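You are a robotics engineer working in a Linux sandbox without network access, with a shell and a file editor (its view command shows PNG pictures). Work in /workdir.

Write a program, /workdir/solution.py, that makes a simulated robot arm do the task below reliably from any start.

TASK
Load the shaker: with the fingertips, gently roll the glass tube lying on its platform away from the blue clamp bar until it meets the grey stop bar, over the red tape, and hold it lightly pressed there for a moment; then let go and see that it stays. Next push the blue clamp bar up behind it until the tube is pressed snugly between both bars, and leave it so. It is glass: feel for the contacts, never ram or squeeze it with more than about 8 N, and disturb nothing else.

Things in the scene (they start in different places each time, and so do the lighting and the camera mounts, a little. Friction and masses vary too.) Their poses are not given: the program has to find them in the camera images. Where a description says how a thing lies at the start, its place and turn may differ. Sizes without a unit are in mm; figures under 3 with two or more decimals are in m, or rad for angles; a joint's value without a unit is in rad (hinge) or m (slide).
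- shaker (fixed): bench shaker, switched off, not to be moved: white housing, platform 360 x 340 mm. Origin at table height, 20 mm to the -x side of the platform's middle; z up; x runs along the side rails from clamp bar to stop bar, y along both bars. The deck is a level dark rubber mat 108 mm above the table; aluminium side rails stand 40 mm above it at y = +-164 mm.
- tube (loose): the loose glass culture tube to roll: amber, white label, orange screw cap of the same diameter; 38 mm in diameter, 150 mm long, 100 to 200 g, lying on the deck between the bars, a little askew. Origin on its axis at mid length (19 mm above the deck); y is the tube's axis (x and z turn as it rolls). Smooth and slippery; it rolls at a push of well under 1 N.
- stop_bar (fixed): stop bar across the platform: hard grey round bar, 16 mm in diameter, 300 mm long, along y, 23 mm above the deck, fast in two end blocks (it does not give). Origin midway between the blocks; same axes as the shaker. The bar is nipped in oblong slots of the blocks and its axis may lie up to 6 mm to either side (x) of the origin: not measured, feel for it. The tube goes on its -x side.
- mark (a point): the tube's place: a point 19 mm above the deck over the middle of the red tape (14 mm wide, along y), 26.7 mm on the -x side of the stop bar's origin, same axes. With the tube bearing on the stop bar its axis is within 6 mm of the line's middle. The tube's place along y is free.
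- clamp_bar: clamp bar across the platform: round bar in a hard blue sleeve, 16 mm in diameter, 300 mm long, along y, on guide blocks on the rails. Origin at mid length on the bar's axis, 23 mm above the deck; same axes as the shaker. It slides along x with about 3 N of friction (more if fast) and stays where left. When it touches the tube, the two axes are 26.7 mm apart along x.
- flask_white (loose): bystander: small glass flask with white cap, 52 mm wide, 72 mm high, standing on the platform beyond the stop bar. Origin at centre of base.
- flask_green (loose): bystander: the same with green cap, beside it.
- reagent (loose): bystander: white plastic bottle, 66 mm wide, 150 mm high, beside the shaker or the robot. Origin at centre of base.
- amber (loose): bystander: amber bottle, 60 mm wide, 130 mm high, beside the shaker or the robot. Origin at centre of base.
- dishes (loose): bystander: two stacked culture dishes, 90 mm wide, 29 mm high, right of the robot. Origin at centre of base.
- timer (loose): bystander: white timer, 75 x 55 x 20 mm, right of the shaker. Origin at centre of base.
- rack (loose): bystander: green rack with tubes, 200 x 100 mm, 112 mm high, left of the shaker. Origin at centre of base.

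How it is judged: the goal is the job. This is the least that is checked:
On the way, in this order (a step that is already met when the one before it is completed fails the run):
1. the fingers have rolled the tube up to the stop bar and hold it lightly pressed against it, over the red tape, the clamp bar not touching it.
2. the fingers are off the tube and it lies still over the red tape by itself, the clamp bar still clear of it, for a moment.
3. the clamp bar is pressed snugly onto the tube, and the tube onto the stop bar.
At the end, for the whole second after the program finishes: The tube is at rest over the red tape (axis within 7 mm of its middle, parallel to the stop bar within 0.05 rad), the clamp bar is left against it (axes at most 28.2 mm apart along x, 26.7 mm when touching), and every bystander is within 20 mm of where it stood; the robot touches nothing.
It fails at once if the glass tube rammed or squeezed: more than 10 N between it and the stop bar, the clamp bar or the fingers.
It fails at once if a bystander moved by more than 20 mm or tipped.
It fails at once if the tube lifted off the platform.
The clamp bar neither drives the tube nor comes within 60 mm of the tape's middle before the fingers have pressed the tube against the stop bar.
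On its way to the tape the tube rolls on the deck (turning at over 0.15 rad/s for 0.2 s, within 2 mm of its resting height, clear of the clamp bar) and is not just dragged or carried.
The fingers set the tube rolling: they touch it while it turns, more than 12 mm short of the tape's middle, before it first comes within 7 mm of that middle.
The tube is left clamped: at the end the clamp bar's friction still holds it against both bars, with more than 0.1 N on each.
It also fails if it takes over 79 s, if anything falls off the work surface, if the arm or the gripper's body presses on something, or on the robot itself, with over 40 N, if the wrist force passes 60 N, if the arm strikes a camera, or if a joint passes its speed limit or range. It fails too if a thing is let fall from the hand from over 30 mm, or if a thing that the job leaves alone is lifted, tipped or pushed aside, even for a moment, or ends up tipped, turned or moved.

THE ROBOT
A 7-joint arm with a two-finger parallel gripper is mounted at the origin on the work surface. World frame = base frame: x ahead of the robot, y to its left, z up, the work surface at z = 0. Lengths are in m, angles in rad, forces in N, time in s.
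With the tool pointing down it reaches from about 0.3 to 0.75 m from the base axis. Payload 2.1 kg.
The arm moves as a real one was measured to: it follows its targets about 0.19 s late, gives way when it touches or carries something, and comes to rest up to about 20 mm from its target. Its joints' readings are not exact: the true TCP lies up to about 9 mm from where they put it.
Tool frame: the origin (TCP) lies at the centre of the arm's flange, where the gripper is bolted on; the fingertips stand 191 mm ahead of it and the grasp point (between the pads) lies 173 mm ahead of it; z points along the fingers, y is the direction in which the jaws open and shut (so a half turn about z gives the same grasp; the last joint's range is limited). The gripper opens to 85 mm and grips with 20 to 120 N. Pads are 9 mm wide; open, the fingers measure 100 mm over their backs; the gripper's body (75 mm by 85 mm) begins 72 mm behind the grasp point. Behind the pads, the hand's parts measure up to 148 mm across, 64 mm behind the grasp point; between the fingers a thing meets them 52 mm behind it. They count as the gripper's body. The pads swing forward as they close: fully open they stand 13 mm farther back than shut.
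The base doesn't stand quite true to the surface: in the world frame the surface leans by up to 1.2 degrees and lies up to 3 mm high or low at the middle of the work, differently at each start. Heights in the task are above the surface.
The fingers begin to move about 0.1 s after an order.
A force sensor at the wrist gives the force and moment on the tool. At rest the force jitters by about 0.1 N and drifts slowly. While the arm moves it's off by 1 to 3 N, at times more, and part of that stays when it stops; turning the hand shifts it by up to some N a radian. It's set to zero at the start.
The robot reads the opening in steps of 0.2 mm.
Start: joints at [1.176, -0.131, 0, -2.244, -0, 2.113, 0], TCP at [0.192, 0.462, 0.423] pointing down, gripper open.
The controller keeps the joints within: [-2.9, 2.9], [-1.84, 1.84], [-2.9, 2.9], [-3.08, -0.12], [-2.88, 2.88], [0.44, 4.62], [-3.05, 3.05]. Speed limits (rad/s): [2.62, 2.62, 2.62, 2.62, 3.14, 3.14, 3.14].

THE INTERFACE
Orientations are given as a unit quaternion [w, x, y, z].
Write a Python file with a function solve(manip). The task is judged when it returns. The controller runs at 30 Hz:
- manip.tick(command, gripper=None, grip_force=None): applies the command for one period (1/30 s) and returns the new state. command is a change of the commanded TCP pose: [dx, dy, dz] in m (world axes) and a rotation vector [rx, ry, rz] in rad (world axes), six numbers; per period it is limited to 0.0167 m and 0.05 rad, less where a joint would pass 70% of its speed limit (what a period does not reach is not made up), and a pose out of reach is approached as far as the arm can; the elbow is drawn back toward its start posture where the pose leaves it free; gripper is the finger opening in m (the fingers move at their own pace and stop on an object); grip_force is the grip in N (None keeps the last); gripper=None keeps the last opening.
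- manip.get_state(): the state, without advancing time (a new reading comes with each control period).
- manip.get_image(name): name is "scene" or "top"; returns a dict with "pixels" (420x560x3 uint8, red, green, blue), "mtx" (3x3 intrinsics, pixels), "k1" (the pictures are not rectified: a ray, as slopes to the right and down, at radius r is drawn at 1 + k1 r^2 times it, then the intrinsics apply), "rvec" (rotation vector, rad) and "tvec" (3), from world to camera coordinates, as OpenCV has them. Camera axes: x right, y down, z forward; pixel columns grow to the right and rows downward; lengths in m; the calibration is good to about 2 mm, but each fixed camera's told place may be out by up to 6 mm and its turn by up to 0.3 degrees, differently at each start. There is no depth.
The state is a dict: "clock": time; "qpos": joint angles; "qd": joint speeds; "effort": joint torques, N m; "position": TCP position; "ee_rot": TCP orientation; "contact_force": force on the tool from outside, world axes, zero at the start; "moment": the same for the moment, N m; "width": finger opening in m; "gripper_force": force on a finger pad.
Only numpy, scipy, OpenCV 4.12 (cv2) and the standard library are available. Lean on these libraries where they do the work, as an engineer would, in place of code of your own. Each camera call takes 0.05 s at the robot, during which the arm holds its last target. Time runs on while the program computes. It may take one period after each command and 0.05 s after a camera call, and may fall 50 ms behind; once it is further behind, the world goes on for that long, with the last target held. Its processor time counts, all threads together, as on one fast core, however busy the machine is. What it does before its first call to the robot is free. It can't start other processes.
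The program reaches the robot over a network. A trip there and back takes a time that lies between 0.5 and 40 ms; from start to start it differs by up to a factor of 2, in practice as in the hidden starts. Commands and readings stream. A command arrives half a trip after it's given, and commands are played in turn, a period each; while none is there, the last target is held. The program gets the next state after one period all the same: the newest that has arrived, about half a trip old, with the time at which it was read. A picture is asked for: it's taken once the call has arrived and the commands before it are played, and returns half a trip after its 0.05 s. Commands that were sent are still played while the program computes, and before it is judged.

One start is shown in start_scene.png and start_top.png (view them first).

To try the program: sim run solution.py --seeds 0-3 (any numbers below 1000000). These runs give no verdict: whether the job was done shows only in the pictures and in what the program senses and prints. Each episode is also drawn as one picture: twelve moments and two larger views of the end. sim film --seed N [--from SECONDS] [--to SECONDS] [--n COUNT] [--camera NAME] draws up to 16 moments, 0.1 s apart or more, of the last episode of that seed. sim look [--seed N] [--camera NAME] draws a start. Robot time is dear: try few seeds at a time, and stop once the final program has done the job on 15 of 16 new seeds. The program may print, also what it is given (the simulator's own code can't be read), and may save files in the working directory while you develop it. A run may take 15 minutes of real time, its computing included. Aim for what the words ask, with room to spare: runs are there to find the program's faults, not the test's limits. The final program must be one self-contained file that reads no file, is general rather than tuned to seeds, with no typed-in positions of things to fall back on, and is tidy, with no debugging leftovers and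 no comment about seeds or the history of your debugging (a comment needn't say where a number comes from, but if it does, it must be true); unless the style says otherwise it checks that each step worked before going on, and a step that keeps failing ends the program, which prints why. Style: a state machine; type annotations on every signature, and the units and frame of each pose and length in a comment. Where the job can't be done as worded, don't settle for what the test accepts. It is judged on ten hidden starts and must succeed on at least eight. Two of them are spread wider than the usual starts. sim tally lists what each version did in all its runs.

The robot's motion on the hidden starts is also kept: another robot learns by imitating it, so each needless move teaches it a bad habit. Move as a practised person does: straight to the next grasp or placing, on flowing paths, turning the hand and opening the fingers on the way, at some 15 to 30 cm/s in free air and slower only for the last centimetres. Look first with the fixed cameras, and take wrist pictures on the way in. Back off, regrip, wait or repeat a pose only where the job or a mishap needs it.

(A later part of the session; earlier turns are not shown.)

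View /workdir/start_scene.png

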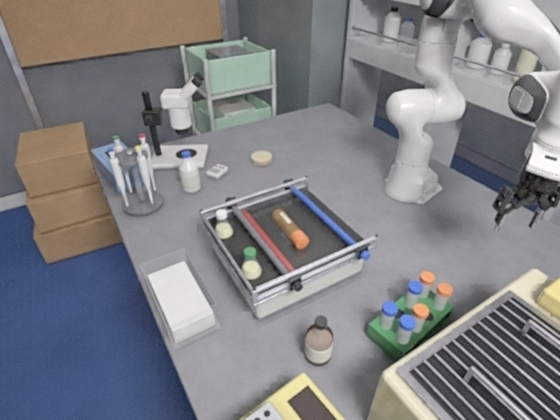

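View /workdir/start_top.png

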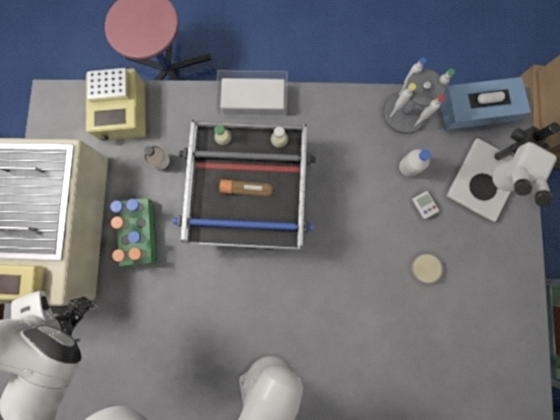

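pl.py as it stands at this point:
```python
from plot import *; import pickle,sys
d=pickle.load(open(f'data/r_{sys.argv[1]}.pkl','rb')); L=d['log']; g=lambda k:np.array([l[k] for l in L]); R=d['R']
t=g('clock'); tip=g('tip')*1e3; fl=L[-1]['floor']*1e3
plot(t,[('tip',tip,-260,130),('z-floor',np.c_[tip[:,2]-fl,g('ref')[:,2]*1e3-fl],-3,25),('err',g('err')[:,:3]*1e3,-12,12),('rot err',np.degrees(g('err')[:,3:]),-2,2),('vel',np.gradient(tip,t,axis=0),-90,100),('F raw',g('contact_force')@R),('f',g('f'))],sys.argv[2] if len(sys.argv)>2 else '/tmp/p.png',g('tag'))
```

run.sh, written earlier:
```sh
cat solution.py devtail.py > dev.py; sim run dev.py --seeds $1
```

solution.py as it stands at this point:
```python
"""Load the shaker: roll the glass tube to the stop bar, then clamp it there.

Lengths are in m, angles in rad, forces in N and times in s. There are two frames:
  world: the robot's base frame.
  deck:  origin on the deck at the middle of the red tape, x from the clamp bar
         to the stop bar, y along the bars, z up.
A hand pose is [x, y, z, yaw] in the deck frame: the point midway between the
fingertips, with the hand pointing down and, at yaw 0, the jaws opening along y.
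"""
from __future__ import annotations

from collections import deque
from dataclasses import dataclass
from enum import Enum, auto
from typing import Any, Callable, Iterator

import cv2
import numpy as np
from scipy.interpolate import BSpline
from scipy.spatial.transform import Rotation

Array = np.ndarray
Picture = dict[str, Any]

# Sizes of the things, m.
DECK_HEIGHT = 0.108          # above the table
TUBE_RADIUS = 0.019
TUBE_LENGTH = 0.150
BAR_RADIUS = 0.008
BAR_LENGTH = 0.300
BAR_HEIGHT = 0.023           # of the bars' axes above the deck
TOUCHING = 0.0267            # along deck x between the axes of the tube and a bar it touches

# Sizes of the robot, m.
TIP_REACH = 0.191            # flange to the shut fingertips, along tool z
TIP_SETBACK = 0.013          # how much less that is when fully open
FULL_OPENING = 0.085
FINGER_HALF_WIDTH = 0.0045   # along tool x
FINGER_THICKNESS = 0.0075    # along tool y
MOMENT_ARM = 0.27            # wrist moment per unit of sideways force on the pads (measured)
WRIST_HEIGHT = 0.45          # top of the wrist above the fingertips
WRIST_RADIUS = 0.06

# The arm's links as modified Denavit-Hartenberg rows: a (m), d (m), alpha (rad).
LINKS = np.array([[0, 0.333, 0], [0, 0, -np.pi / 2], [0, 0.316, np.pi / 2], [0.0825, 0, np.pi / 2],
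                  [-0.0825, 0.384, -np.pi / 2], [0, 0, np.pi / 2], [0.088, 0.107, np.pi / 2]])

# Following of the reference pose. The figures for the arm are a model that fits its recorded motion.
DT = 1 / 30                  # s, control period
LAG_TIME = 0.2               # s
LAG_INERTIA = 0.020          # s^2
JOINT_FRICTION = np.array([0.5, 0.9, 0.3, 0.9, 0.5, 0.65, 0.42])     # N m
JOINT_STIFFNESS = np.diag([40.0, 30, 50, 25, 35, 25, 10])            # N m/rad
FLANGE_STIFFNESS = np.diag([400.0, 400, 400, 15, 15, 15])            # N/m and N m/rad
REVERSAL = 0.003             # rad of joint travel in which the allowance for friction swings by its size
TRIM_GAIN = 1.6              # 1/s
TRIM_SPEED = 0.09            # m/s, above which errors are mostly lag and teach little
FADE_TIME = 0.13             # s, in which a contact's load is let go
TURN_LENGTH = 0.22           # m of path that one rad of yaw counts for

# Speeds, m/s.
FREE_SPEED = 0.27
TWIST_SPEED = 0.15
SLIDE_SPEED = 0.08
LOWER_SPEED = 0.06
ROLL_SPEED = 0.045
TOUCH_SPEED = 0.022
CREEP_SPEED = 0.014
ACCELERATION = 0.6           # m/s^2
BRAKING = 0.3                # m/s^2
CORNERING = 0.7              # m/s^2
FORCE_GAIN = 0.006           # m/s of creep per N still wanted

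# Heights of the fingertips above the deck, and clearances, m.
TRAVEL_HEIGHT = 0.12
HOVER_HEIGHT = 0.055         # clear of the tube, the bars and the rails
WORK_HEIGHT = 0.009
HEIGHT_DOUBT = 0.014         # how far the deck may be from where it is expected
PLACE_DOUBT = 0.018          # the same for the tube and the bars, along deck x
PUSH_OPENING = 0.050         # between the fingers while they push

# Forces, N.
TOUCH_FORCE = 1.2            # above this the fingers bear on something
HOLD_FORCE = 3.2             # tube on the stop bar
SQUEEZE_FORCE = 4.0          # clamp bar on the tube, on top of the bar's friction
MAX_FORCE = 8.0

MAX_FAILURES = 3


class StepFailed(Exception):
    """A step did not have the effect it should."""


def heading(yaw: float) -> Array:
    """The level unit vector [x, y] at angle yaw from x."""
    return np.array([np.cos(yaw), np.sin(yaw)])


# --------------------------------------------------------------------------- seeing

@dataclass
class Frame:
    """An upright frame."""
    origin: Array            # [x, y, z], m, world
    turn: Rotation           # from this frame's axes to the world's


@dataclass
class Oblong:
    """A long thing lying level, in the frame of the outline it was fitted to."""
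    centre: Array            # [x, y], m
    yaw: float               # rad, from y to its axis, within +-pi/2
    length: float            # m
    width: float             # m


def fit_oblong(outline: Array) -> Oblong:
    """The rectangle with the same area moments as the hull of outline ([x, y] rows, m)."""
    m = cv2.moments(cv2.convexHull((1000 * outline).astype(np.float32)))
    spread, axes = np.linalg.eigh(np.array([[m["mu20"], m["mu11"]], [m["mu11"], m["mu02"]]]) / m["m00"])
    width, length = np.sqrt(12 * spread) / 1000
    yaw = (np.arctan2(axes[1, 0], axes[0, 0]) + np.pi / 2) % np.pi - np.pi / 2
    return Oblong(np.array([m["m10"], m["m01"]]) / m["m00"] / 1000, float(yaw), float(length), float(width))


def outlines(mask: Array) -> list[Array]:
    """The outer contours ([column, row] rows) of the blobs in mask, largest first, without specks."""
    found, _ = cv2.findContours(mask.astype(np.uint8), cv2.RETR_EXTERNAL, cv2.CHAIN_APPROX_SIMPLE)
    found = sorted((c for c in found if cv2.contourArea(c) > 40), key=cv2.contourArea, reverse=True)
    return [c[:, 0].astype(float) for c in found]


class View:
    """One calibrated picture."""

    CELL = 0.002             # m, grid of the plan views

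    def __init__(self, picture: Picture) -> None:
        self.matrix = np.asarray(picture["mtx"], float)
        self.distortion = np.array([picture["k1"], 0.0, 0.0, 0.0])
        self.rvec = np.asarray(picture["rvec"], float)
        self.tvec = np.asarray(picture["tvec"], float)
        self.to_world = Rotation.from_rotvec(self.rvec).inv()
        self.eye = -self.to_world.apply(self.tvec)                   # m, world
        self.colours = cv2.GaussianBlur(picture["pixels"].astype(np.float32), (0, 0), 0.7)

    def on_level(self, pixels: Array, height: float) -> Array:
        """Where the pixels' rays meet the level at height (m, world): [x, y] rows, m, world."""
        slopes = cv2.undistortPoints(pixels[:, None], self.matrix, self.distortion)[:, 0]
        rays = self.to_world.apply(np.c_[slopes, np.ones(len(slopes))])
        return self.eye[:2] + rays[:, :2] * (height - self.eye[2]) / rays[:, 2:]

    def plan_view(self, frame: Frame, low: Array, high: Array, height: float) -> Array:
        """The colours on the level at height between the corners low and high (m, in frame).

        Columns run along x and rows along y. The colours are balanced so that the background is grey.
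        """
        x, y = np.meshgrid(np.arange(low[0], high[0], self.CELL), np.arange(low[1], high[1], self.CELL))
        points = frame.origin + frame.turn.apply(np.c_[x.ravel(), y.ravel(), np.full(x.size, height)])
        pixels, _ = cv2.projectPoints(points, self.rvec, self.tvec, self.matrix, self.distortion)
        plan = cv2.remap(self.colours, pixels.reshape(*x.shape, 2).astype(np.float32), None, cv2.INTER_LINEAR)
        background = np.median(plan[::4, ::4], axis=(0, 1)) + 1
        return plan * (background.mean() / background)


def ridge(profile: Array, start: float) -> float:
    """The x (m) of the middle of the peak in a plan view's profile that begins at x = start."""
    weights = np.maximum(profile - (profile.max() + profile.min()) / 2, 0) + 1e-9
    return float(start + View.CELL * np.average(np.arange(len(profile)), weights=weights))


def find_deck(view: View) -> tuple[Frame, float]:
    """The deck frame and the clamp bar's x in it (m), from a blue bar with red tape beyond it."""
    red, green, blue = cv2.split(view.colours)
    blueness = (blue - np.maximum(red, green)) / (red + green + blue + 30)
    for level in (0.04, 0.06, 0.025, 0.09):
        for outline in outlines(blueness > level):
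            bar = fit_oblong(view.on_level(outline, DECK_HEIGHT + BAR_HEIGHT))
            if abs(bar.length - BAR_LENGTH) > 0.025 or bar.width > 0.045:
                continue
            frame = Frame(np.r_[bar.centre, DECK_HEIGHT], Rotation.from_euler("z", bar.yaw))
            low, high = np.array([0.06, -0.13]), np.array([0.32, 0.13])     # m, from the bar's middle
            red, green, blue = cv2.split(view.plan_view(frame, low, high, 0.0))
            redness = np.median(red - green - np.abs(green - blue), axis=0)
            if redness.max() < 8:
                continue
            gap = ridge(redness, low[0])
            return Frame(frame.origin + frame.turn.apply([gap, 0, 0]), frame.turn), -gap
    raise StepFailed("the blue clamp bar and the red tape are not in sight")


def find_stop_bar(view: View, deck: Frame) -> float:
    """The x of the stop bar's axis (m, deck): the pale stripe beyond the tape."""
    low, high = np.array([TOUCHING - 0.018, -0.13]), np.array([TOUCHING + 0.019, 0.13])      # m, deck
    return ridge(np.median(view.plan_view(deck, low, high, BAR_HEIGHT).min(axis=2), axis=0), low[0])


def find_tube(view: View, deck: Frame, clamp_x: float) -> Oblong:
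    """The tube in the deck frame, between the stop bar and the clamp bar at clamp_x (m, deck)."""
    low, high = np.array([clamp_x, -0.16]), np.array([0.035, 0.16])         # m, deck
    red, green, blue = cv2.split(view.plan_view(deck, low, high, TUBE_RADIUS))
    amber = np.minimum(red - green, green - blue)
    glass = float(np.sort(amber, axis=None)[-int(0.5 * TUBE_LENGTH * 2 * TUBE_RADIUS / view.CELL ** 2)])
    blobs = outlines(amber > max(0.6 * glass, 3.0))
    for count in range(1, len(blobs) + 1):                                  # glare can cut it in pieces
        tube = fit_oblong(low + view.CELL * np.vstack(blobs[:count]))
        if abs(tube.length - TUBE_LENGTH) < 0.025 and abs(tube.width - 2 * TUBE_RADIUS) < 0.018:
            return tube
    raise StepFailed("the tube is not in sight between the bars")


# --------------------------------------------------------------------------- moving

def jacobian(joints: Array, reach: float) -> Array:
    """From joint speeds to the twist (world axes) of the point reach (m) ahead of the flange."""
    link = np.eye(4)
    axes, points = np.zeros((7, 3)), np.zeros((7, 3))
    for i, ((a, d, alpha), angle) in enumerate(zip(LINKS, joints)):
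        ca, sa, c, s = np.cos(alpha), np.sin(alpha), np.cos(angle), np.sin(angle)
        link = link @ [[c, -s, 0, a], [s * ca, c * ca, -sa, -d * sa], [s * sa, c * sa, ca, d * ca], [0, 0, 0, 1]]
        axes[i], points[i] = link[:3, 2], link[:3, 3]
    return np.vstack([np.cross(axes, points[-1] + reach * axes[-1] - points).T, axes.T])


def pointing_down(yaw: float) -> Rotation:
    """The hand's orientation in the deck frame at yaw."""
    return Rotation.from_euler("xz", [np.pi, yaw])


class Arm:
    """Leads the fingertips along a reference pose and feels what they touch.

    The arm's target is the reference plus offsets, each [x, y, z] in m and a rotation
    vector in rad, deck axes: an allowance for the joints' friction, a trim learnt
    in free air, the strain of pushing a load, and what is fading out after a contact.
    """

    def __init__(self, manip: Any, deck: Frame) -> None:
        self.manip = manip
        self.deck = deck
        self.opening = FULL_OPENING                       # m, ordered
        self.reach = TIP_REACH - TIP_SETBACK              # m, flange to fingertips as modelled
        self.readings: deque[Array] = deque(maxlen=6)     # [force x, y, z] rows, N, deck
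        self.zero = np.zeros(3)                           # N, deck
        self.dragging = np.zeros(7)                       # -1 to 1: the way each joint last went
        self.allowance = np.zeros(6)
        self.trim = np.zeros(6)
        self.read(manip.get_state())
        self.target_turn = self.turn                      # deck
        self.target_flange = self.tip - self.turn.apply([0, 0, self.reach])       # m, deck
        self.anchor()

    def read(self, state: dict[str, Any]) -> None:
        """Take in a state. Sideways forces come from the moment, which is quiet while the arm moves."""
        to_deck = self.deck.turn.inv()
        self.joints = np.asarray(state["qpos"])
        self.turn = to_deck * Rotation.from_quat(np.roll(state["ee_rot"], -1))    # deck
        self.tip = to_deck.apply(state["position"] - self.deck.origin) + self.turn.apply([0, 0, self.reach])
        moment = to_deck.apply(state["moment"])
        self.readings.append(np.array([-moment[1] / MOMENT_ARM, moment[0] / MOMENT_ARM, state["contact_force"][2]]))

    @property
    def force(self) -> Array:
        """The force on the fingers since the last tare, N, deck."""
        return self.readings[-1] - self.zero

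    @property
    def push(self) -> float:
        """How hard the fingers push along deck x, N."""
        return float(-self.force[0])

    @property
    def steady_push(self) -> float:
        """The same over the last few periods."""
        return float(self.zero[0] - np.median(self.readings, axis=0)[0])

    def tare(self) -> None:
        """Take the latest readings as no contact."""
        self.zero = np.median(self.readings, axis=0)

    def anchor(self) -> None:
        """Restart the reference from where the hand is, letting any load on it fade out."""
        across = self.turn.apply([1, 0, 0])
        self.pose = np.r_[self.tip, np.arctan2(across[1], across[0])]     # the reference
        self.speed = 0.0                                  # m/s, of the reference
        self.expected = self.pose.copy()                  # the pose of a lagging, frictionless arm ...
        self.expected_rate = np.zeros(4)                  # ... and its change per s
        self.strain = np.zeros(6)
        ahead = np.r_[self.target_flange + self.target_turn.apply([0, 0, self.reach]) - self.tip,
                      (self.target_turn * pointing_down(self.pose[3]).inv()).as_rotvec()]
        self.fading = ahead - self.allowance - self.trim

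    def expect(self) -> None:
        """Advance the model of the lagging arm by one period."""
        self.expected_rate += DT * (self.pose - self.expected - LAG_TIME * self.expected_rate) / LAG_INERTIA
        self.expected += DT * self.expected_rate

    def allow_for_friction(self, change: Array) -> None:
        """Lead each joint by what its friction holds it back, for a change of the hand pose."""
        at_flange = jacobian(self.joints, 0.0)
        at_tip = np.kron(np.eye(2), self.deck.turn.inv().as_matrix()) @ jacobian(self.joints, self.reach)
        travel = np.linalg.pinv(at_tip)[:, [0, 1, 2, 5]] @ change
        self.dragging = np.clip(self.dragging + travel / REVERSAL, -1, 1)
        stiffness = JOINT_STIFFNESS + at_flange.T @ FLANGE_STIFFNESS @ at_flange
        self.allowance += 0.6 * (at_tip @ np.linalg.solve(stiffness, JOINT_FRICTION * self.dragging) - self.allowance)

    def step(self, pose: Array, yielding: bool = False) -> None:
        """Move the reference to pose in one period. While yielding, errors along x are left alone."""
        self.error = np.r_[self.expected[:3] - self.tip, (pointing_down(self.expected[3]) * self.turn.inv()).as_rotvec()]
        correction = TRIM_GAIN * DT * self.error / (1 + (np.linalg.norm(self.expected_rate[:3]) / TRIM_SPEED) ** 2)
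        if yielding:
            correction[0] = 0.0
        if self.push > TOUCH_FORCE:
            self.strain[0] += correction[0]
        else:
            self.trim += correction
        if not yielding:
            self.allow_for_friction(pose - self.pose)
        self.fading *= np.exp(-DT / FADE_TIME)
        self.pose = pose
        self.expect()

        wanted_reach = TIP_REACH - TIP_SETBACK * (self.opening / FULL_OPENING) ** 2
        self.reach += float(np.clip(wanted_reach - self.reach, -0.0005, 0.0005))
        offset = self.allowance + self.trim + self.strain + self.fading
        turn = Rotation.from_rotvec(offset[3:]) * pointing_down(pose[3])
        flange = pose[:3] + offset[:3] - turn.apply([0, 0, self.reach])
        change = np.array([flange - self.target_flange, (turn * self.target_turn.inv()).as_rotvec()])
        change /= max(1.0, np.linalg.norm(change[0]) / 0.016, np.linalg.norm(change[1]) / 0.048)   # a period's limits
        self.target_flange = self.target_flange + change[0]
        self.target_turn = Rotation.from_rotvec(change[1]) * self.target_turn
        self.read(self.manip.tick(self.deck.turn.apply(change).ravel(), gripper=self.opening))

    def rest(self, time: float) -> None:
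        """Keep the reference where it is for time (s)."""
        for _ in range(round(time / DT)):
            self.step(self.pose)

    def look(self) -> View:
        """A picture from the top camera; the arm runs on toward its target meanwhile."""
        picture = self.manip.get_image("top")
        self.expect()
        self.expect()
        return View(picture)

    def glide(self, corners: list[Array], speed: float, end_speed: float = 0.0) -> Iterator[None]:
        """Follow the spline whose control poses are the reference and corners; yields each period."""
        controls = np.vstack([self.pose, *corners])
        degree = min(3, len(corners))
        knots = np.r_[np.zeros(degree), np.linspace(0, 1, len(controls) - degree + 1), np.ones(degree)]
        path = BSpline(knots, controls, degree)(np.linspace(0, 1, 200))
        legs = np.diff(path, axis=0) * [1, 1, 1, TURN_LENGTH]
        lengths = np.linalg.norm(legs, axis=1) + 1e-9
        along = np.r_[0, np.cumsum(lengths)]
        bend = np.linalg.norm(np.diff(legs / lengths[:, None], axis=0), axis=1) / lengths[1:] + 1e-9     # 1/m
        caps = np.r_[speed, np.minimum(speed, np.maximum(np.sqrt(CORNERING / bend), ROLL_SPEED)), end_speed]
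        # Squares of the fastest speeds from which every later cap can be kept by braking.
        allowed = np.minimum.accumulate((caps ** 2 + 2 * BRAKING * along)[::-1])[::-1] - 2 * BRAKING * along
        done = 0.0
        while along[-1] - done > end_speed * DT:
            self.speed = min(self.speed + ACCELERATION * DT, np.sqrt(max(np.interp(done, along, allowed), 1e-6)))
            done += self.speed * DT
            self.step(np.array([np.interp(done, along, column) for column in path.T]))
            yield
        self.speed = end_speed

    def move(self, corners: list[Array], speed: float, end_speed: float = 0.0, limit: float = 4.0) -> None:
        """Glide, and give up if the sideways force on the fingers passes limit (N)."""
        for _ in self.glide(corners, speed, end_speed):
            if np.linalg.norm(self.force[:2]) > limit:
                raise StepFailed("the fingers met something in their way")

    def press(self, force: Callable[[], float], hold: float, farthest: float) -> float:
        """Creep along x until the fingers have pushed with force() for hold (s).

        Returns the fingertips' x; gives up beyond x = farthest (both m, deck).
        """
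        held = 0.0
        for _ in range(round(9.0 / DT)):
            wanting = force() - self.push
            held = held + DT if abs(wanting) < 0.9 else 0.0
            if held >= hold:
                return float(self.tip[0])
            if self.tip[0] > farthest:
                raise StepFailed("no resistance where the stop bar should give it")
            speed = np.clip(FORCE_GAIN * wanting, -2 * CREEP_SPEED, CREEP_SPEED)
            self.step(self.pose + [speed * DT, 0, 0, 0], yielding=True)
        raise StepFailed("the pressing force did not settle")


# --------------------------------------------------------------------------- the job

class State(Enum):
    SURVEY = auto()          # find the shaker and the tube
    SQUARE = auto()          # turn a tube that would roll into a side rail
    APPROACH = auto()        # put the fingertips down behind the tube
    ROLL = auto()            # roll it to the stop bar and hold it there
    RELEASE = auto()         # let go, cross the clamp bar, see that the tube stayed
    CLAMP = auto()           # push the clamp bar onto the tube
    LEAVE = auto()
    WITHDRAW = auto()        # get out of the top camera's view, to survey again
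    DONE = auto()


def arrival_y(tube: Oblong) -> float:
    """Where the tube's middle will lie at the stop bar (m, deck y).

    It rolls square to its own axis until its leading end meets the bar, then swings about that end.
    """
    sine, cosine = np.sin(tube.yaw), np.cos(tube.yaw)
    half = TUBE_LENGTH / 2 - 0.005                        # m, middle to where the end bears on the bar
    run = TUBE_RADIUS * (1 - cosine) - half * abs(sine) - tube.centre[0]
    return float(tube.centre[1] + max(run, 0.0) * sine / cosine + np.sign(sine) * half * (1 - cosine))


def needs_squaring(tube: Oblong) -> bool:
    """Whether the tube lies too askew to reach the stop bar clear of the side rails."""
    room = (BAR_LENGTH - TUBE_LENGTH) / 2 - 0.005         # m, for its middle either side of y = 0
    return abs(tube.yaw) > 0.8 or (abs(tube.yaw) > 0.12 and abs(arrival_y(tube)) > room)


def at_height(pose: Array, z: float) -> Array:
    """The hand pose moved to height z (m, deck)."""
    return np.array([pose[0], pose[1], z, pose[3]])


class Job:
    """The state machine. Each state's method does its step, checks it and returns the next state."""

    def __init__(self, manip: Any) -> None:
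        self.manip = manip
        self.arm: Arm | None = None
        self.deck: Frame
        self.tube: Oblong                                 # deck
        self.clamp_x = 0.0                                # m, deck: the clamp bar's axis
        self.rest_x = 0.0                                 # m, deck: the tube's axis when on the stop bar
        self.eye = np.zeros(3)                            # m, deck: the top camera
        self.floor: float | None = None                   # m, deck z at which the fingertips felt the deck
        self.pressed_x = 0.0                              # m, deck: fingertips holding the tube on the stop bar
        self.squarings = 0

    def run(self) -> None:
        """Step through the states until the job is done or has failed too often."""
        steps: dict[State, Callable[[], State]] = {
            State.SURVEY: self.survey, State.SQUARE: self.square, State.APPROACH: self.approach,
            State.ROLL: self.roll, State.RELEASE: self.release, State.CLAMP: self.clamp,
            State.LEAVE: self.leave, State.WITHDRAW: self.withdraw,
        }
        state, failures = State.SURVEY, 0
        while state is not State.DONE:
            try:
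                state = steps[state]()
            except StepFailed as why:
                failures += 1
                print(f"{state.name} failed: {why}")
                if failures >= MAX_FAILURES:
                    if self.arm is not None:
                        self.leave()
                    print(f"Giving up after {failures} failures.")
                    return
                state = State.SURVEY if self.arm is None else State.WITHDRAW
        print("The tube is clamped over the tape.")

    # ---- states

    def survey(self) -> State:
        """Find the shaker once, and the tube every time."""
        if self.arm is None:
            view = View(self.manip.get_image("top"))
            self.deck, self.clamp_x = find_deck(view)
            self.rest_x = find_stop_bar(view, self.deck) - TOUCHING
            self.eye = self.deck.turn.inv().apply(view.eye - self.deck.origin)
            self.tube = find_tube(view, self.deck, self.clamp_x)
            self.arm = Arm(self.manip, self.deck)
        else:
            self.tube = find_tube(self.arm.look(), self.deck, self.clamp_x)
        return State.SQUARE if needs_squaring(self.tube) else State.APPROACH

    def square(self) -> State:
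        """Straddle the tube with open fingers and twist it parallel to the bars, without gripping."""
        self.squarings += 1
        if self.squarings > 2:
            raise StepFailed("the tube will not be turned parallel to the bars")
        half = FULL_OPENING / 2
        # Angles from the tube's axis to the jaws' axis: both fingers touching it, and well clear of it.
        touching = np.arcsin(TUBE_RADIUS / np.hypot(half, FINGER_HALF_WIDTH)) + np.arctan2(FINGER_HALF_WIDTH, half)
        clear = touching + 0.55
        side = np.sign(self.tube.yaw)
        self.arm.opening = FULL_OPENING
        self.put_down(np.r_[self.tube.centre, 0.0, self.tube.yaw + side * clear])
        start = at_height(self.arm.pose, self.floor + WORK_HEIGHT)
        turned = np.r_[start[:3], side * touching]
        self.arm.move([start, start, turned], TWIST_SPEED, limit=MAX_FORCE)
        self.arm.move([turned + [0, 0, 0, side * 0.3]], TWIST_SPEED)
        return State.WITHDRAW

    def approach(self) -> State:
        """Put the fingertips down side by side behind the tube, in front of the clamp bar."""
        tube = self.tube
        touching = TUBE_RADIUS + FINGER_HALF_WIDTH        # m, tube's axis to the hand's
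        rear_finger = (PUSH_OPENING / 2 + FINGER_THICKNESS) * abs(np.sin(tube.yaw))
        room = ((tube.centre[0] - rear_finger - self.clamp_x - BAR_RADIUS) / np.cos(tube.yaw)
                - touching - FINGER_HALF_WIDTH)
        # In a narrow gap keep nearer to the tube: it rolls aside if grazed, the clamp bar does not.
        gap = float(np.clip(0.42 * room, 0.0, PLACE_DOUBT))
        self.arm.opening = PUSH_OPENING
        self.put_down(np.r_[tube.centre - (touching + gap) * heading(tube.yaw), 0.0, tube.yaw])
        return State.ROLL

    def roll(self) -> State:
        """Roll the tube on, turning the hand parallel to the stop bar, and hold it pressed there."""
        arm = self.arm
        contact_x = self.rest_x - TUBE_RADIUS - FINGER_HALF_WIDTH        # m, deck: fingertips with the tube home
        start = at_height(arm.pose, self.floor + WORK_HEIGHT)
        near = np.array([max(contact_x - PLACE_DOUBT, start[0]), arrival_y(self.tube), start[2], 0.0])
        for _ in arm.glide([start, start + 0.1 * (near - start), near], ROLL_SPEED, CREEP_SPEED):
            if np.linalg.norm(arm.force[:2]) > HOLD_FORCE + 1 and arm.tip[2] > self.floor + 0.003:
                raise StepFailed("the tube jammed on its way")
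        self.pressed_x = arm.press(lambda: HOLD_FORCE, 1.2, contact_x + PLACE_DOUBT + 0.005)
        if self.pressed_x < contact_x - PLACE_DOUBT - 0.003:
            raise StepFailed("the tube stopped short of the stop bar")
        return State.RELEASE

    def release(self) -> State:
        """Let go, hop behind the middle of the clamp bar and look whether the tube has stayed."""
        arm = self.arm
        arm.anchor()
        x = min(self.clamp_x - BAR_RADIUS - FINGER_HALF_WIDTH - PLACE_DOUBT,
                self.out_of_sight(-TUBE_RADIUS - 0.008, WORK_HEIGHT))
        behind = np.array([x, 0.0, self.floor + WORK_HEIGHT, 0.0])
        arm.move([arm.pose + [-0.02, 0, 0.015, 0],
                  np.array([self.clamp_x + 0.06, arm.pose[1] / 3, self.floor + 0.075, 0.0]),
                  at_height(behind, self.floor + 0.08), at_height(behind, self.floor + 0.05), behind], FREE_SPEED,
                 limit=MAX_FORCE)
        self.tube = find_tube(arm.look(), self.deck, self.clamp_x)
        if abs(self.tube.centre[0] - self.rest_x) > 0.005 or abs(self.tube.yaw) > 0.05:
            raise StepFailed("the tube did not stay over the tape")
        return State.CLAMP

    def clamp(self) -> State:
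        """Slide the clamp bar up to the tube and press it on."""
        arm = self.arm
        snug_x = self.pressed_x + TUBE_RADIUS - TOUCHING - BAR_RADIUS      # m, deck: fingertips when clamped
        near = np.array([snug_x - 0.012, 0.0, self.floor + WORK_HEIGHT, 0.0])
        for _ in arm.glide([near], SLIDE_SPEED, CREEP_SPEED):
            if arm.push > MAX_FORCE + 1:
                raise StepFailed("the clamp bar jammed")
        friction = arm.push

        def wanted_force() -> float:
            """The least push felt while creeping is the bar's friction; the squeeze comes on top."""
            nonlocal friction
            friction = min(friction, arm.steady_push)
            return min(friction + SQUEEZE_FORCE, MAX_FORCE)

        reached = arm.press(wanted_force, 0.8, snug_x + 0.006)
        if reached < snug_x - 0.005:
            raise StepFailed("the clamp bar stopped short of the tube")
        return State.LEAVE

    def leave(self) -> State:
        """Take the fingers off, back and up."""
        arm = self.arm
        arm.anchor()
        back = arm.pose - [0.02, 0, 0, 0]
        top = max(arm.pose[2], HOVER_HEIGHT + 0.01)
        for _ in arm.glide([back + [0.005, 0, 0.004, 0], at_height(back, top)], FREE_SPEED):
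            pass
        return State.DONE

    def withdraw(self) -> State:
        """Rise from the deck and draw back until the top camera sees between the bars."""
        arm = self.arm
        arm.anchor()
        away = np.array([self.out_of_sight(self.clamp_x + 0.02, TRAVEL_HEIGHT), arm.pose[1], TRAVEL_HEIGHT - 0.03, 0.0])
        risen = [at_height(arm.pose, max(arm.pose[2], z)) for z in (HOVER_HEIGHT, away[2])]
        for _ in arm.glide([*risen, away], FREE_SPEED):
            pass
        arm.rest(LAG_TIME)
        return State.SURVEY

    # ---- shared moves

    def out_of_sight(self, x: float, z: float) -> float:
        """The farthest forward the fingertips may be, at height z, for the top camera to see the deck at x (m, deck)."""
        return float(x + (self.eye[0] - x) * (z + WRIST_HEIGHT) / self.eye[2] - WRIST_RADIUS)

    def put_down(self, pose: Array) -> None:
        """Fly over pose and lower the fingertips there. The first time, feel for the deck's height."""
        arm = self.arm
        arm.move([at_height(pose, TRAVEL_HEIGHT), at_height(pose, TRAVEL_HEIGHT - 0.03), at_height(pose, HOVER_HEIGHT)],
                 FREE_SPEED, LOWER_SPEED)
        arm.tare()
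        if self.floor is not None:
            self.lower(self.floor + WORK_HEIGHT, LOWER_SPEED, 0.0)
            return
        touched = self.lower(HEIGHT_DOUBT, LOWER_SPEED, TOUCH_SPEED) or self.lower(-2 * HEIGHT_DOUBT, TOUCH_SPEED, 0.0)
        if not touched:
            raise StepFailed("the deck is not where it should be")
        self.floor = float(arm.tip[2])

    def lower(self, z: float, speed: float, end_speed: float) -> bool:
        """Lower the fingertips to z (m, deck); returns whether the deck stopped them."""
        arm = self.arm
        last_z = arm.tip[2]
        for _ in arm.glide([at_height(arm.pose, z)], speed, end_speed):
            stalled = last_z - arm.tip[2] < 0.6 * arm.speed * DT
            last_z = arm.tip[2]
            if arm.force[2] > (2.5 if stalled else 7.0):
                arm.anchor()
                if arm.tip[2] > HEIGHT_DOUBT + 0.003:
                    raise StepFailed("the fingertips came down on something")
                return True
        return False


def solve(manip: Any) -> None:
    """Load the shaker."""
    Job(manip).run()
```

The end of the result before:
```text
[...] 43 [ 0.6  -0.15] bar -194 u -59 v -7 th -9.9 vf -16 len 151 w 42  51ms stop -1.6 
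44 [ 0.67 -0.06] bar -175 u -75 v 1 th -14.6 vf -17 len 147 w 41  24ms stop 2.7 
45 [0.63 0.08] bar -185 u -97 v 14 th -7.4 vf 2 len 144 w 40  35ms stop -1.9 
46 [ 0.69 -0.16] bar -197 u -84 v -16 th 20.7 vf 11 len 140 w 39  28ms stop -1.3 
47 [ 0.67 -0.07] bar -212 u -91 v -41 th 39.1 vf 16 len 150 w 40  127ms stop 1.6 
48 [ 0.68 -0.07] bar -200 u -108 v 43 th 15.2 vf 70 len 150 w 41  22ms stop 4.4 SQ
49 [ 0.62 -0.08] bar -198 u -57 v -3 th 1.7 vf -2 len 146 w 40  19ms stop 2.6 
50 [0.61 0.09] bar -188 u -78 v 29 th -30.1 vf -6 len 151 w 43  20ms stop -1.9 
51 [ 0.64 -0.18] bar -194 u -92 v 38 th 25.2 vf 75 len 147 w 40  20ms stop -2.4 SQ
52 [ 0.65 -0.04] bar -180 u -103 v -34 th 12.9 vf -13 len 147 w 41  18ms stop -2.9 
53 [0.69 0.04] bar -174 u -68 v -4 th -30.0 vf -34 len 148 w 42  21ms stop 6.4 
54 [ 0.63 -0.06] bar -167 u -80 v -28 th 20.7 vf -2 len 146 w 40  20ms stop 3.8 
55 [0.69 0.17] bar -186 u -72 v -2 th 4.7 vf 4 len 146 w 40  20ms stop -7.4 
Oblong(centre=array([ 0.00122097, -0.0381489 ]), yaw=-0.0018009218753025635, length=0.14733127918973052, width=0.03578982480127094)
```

```bash
cd /workdir; sed -i 's/HEIGHT_DOUBT = 0.014 /HEIGHT_DOUBT = 0.018 /; s/HEIGHT_DOUBT + 0.003/HEIGHT_DOUBT/; s/-2 \* HEIGHT_DOUBT/-HEIGHT_DOUBT - 0.006/' solution.py; bash run.sh 0; bash run.sh 38; python3 pl.py 89c78 /tmp/p.png; h=$(ls -t data/r_* | head -1 | sed 's/.*r_//;s/.pkl//'); python3 pl.py $h /tmp/p2.png; sim film --seed 38 --from 2.5 --to 14 --n 16
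```

View /tmp/p.png

View /tmp/p2.png

```text
seed 0: ran (18.17 s, 0.14 s of it while the program computed)
  peaks (forces smoothed over 0.04 s; joint_speed as a share of its limit): {'wrist_N': 8.37, 'joint_speed': 0.33}
  printed:
    The tube is clamped over the tape.
    89c78 start bar -189 tube -104 8 19 pred y 39 | floor 7.3 pressed -26.9 err -3.6 | rest 0.3 seen -0.7 37 0.3
    roll peak 3.2 clamp fric 3.2 end 7.2 peak 7.2  dx 14.7 minz [8.5, 8.6, 20.3, 12.2, 13.0]
seed 0 drawn, picture: /workdir/pics/film_14_0.png
1 run
seed 38: ran (25.7 s, 0.52 s of it while the program computed)
  peaks (forces smoothed over 0.04 s; joint_speed as a share of its limit): {'wrist_N': 8.61, 'joint_speed': 0.59}
  printed:
    The tube is clamped over the tape.
    3c8c8 start bar -203 tube -82 -63 89 pred y 1552 | floor 10.2 pressed -29.0 err -7.6 | rest 2.1 seen 0.5 -57 1.1
    roll peak 3.2 clamp fric 3.6 end 7.6 peak 7.6  dx 13.8 minz [8.9, 8.6, 21.5, 11.7, 14.4]
seed 38 drawn, picture: /workdir/pics/film_15_38.png
1 run
picture: /workdir/pics/part_1_38.png
```

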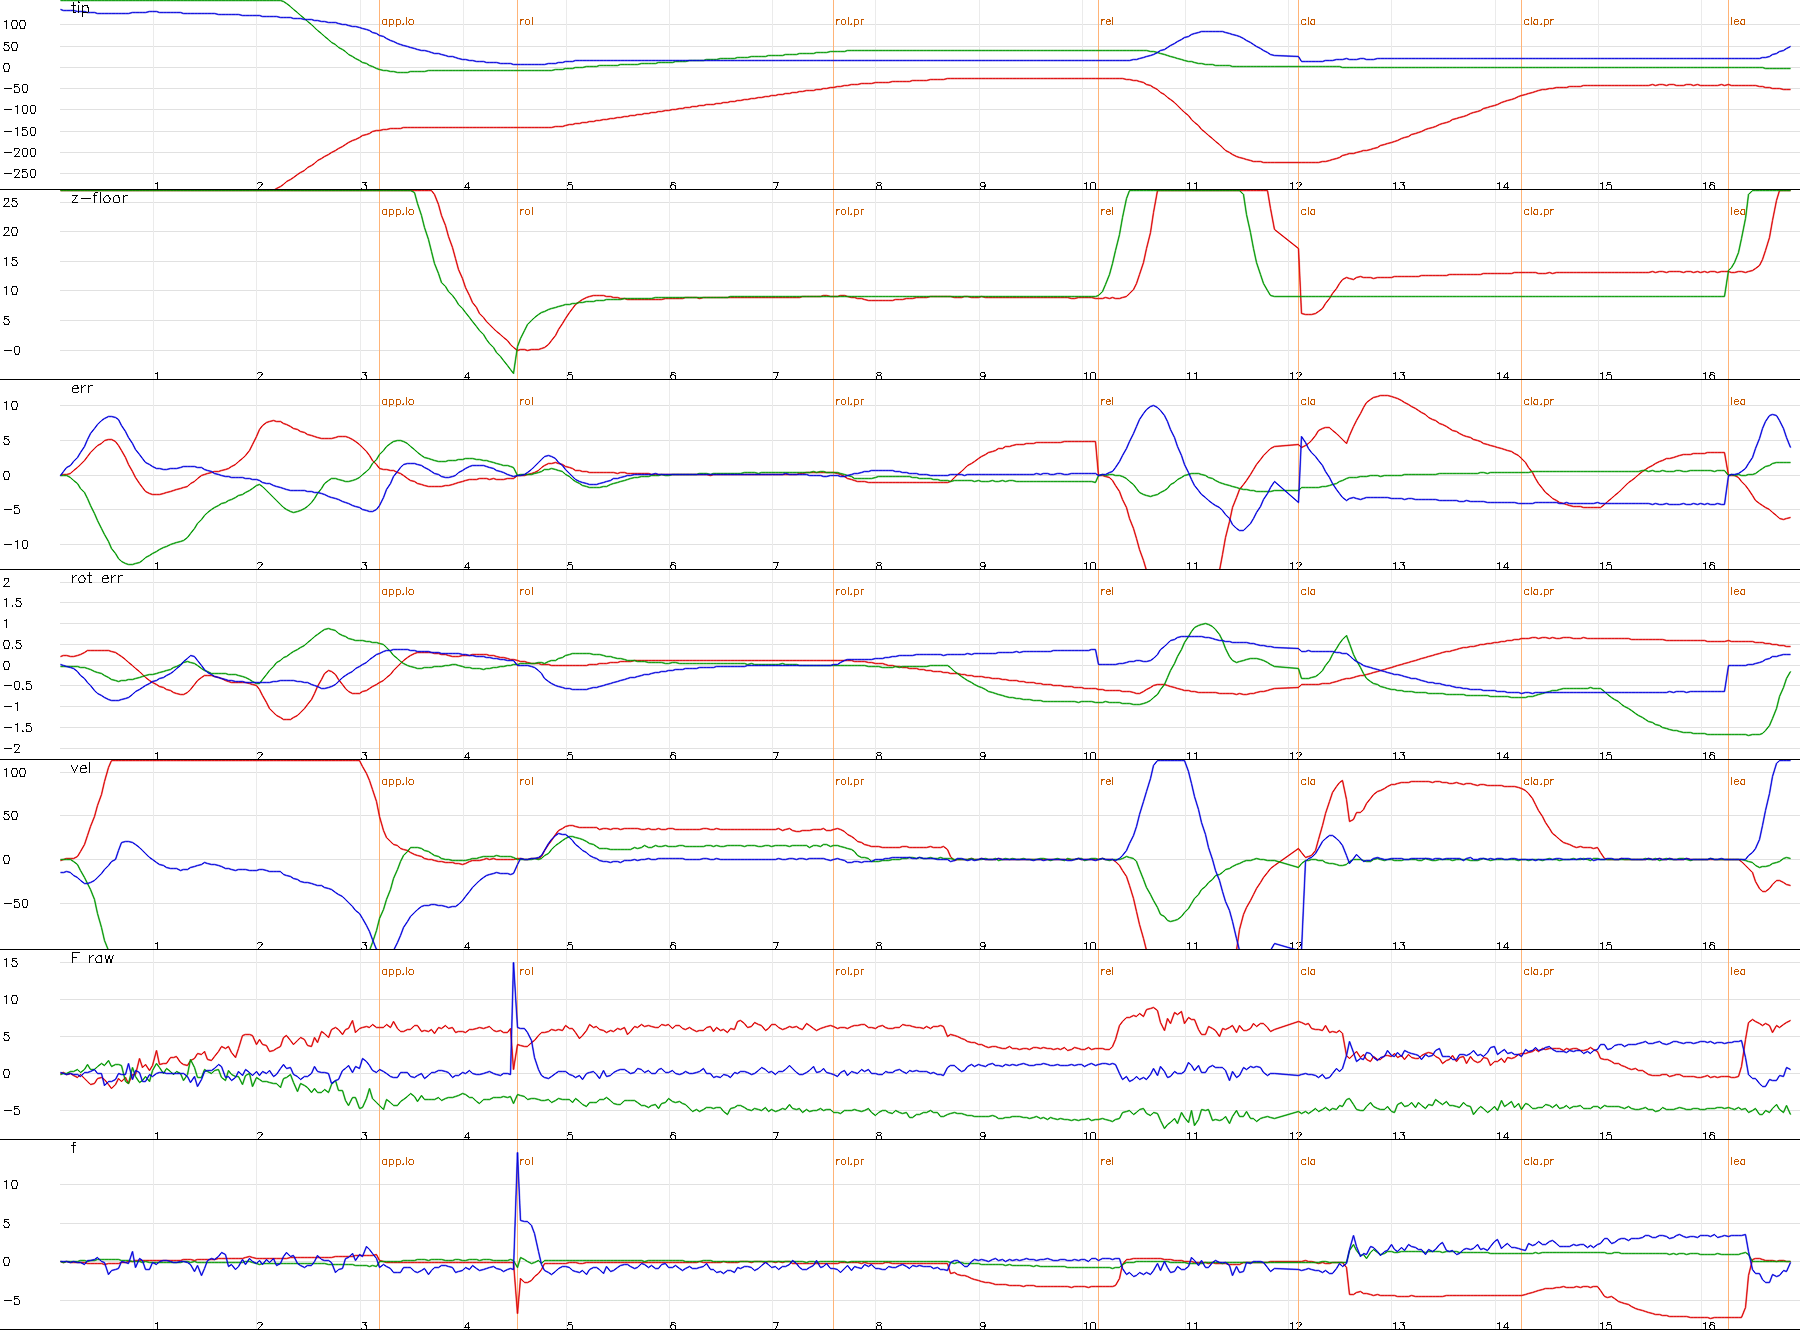

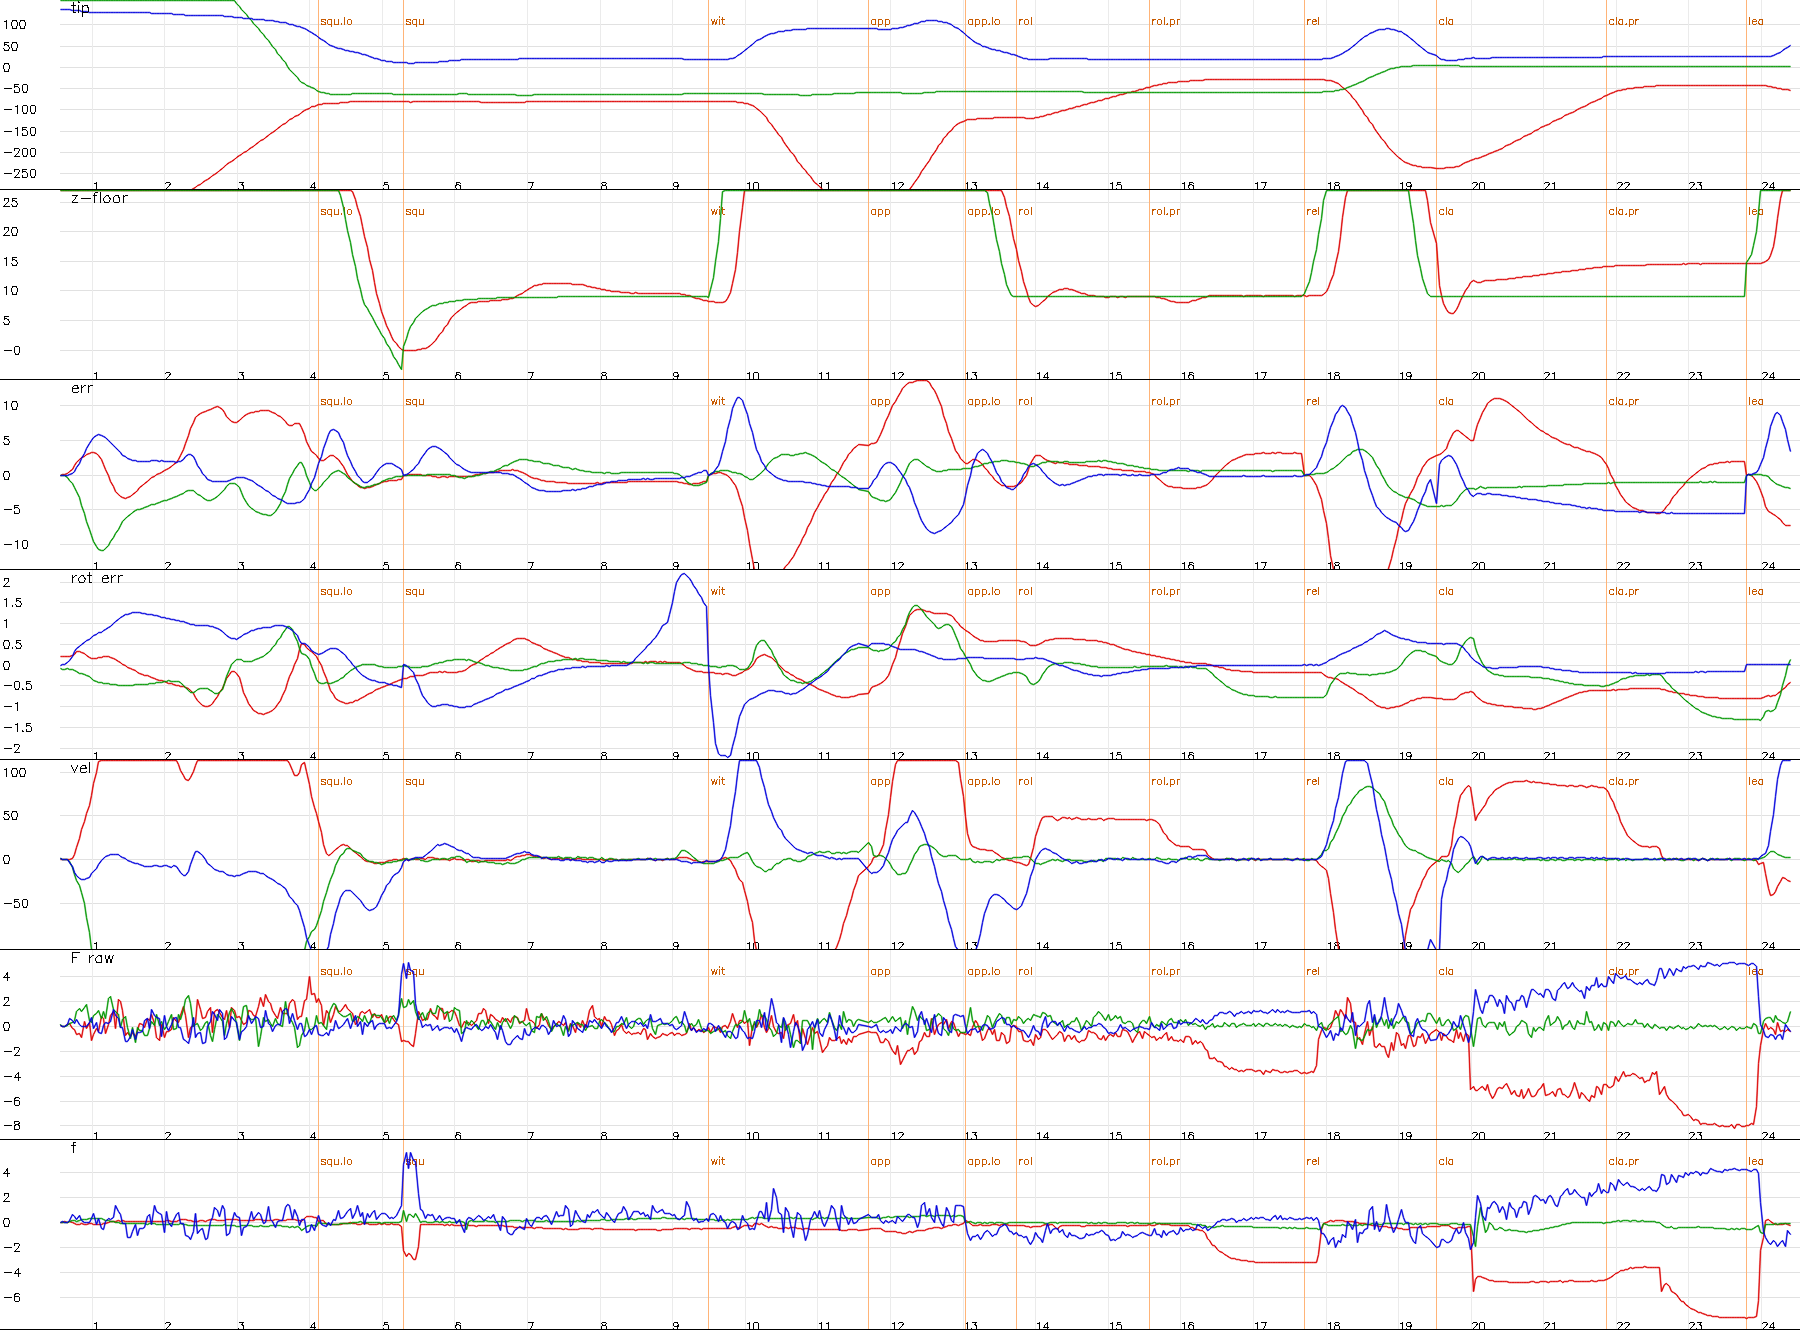

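View /workdir/pics/part_1_38.png

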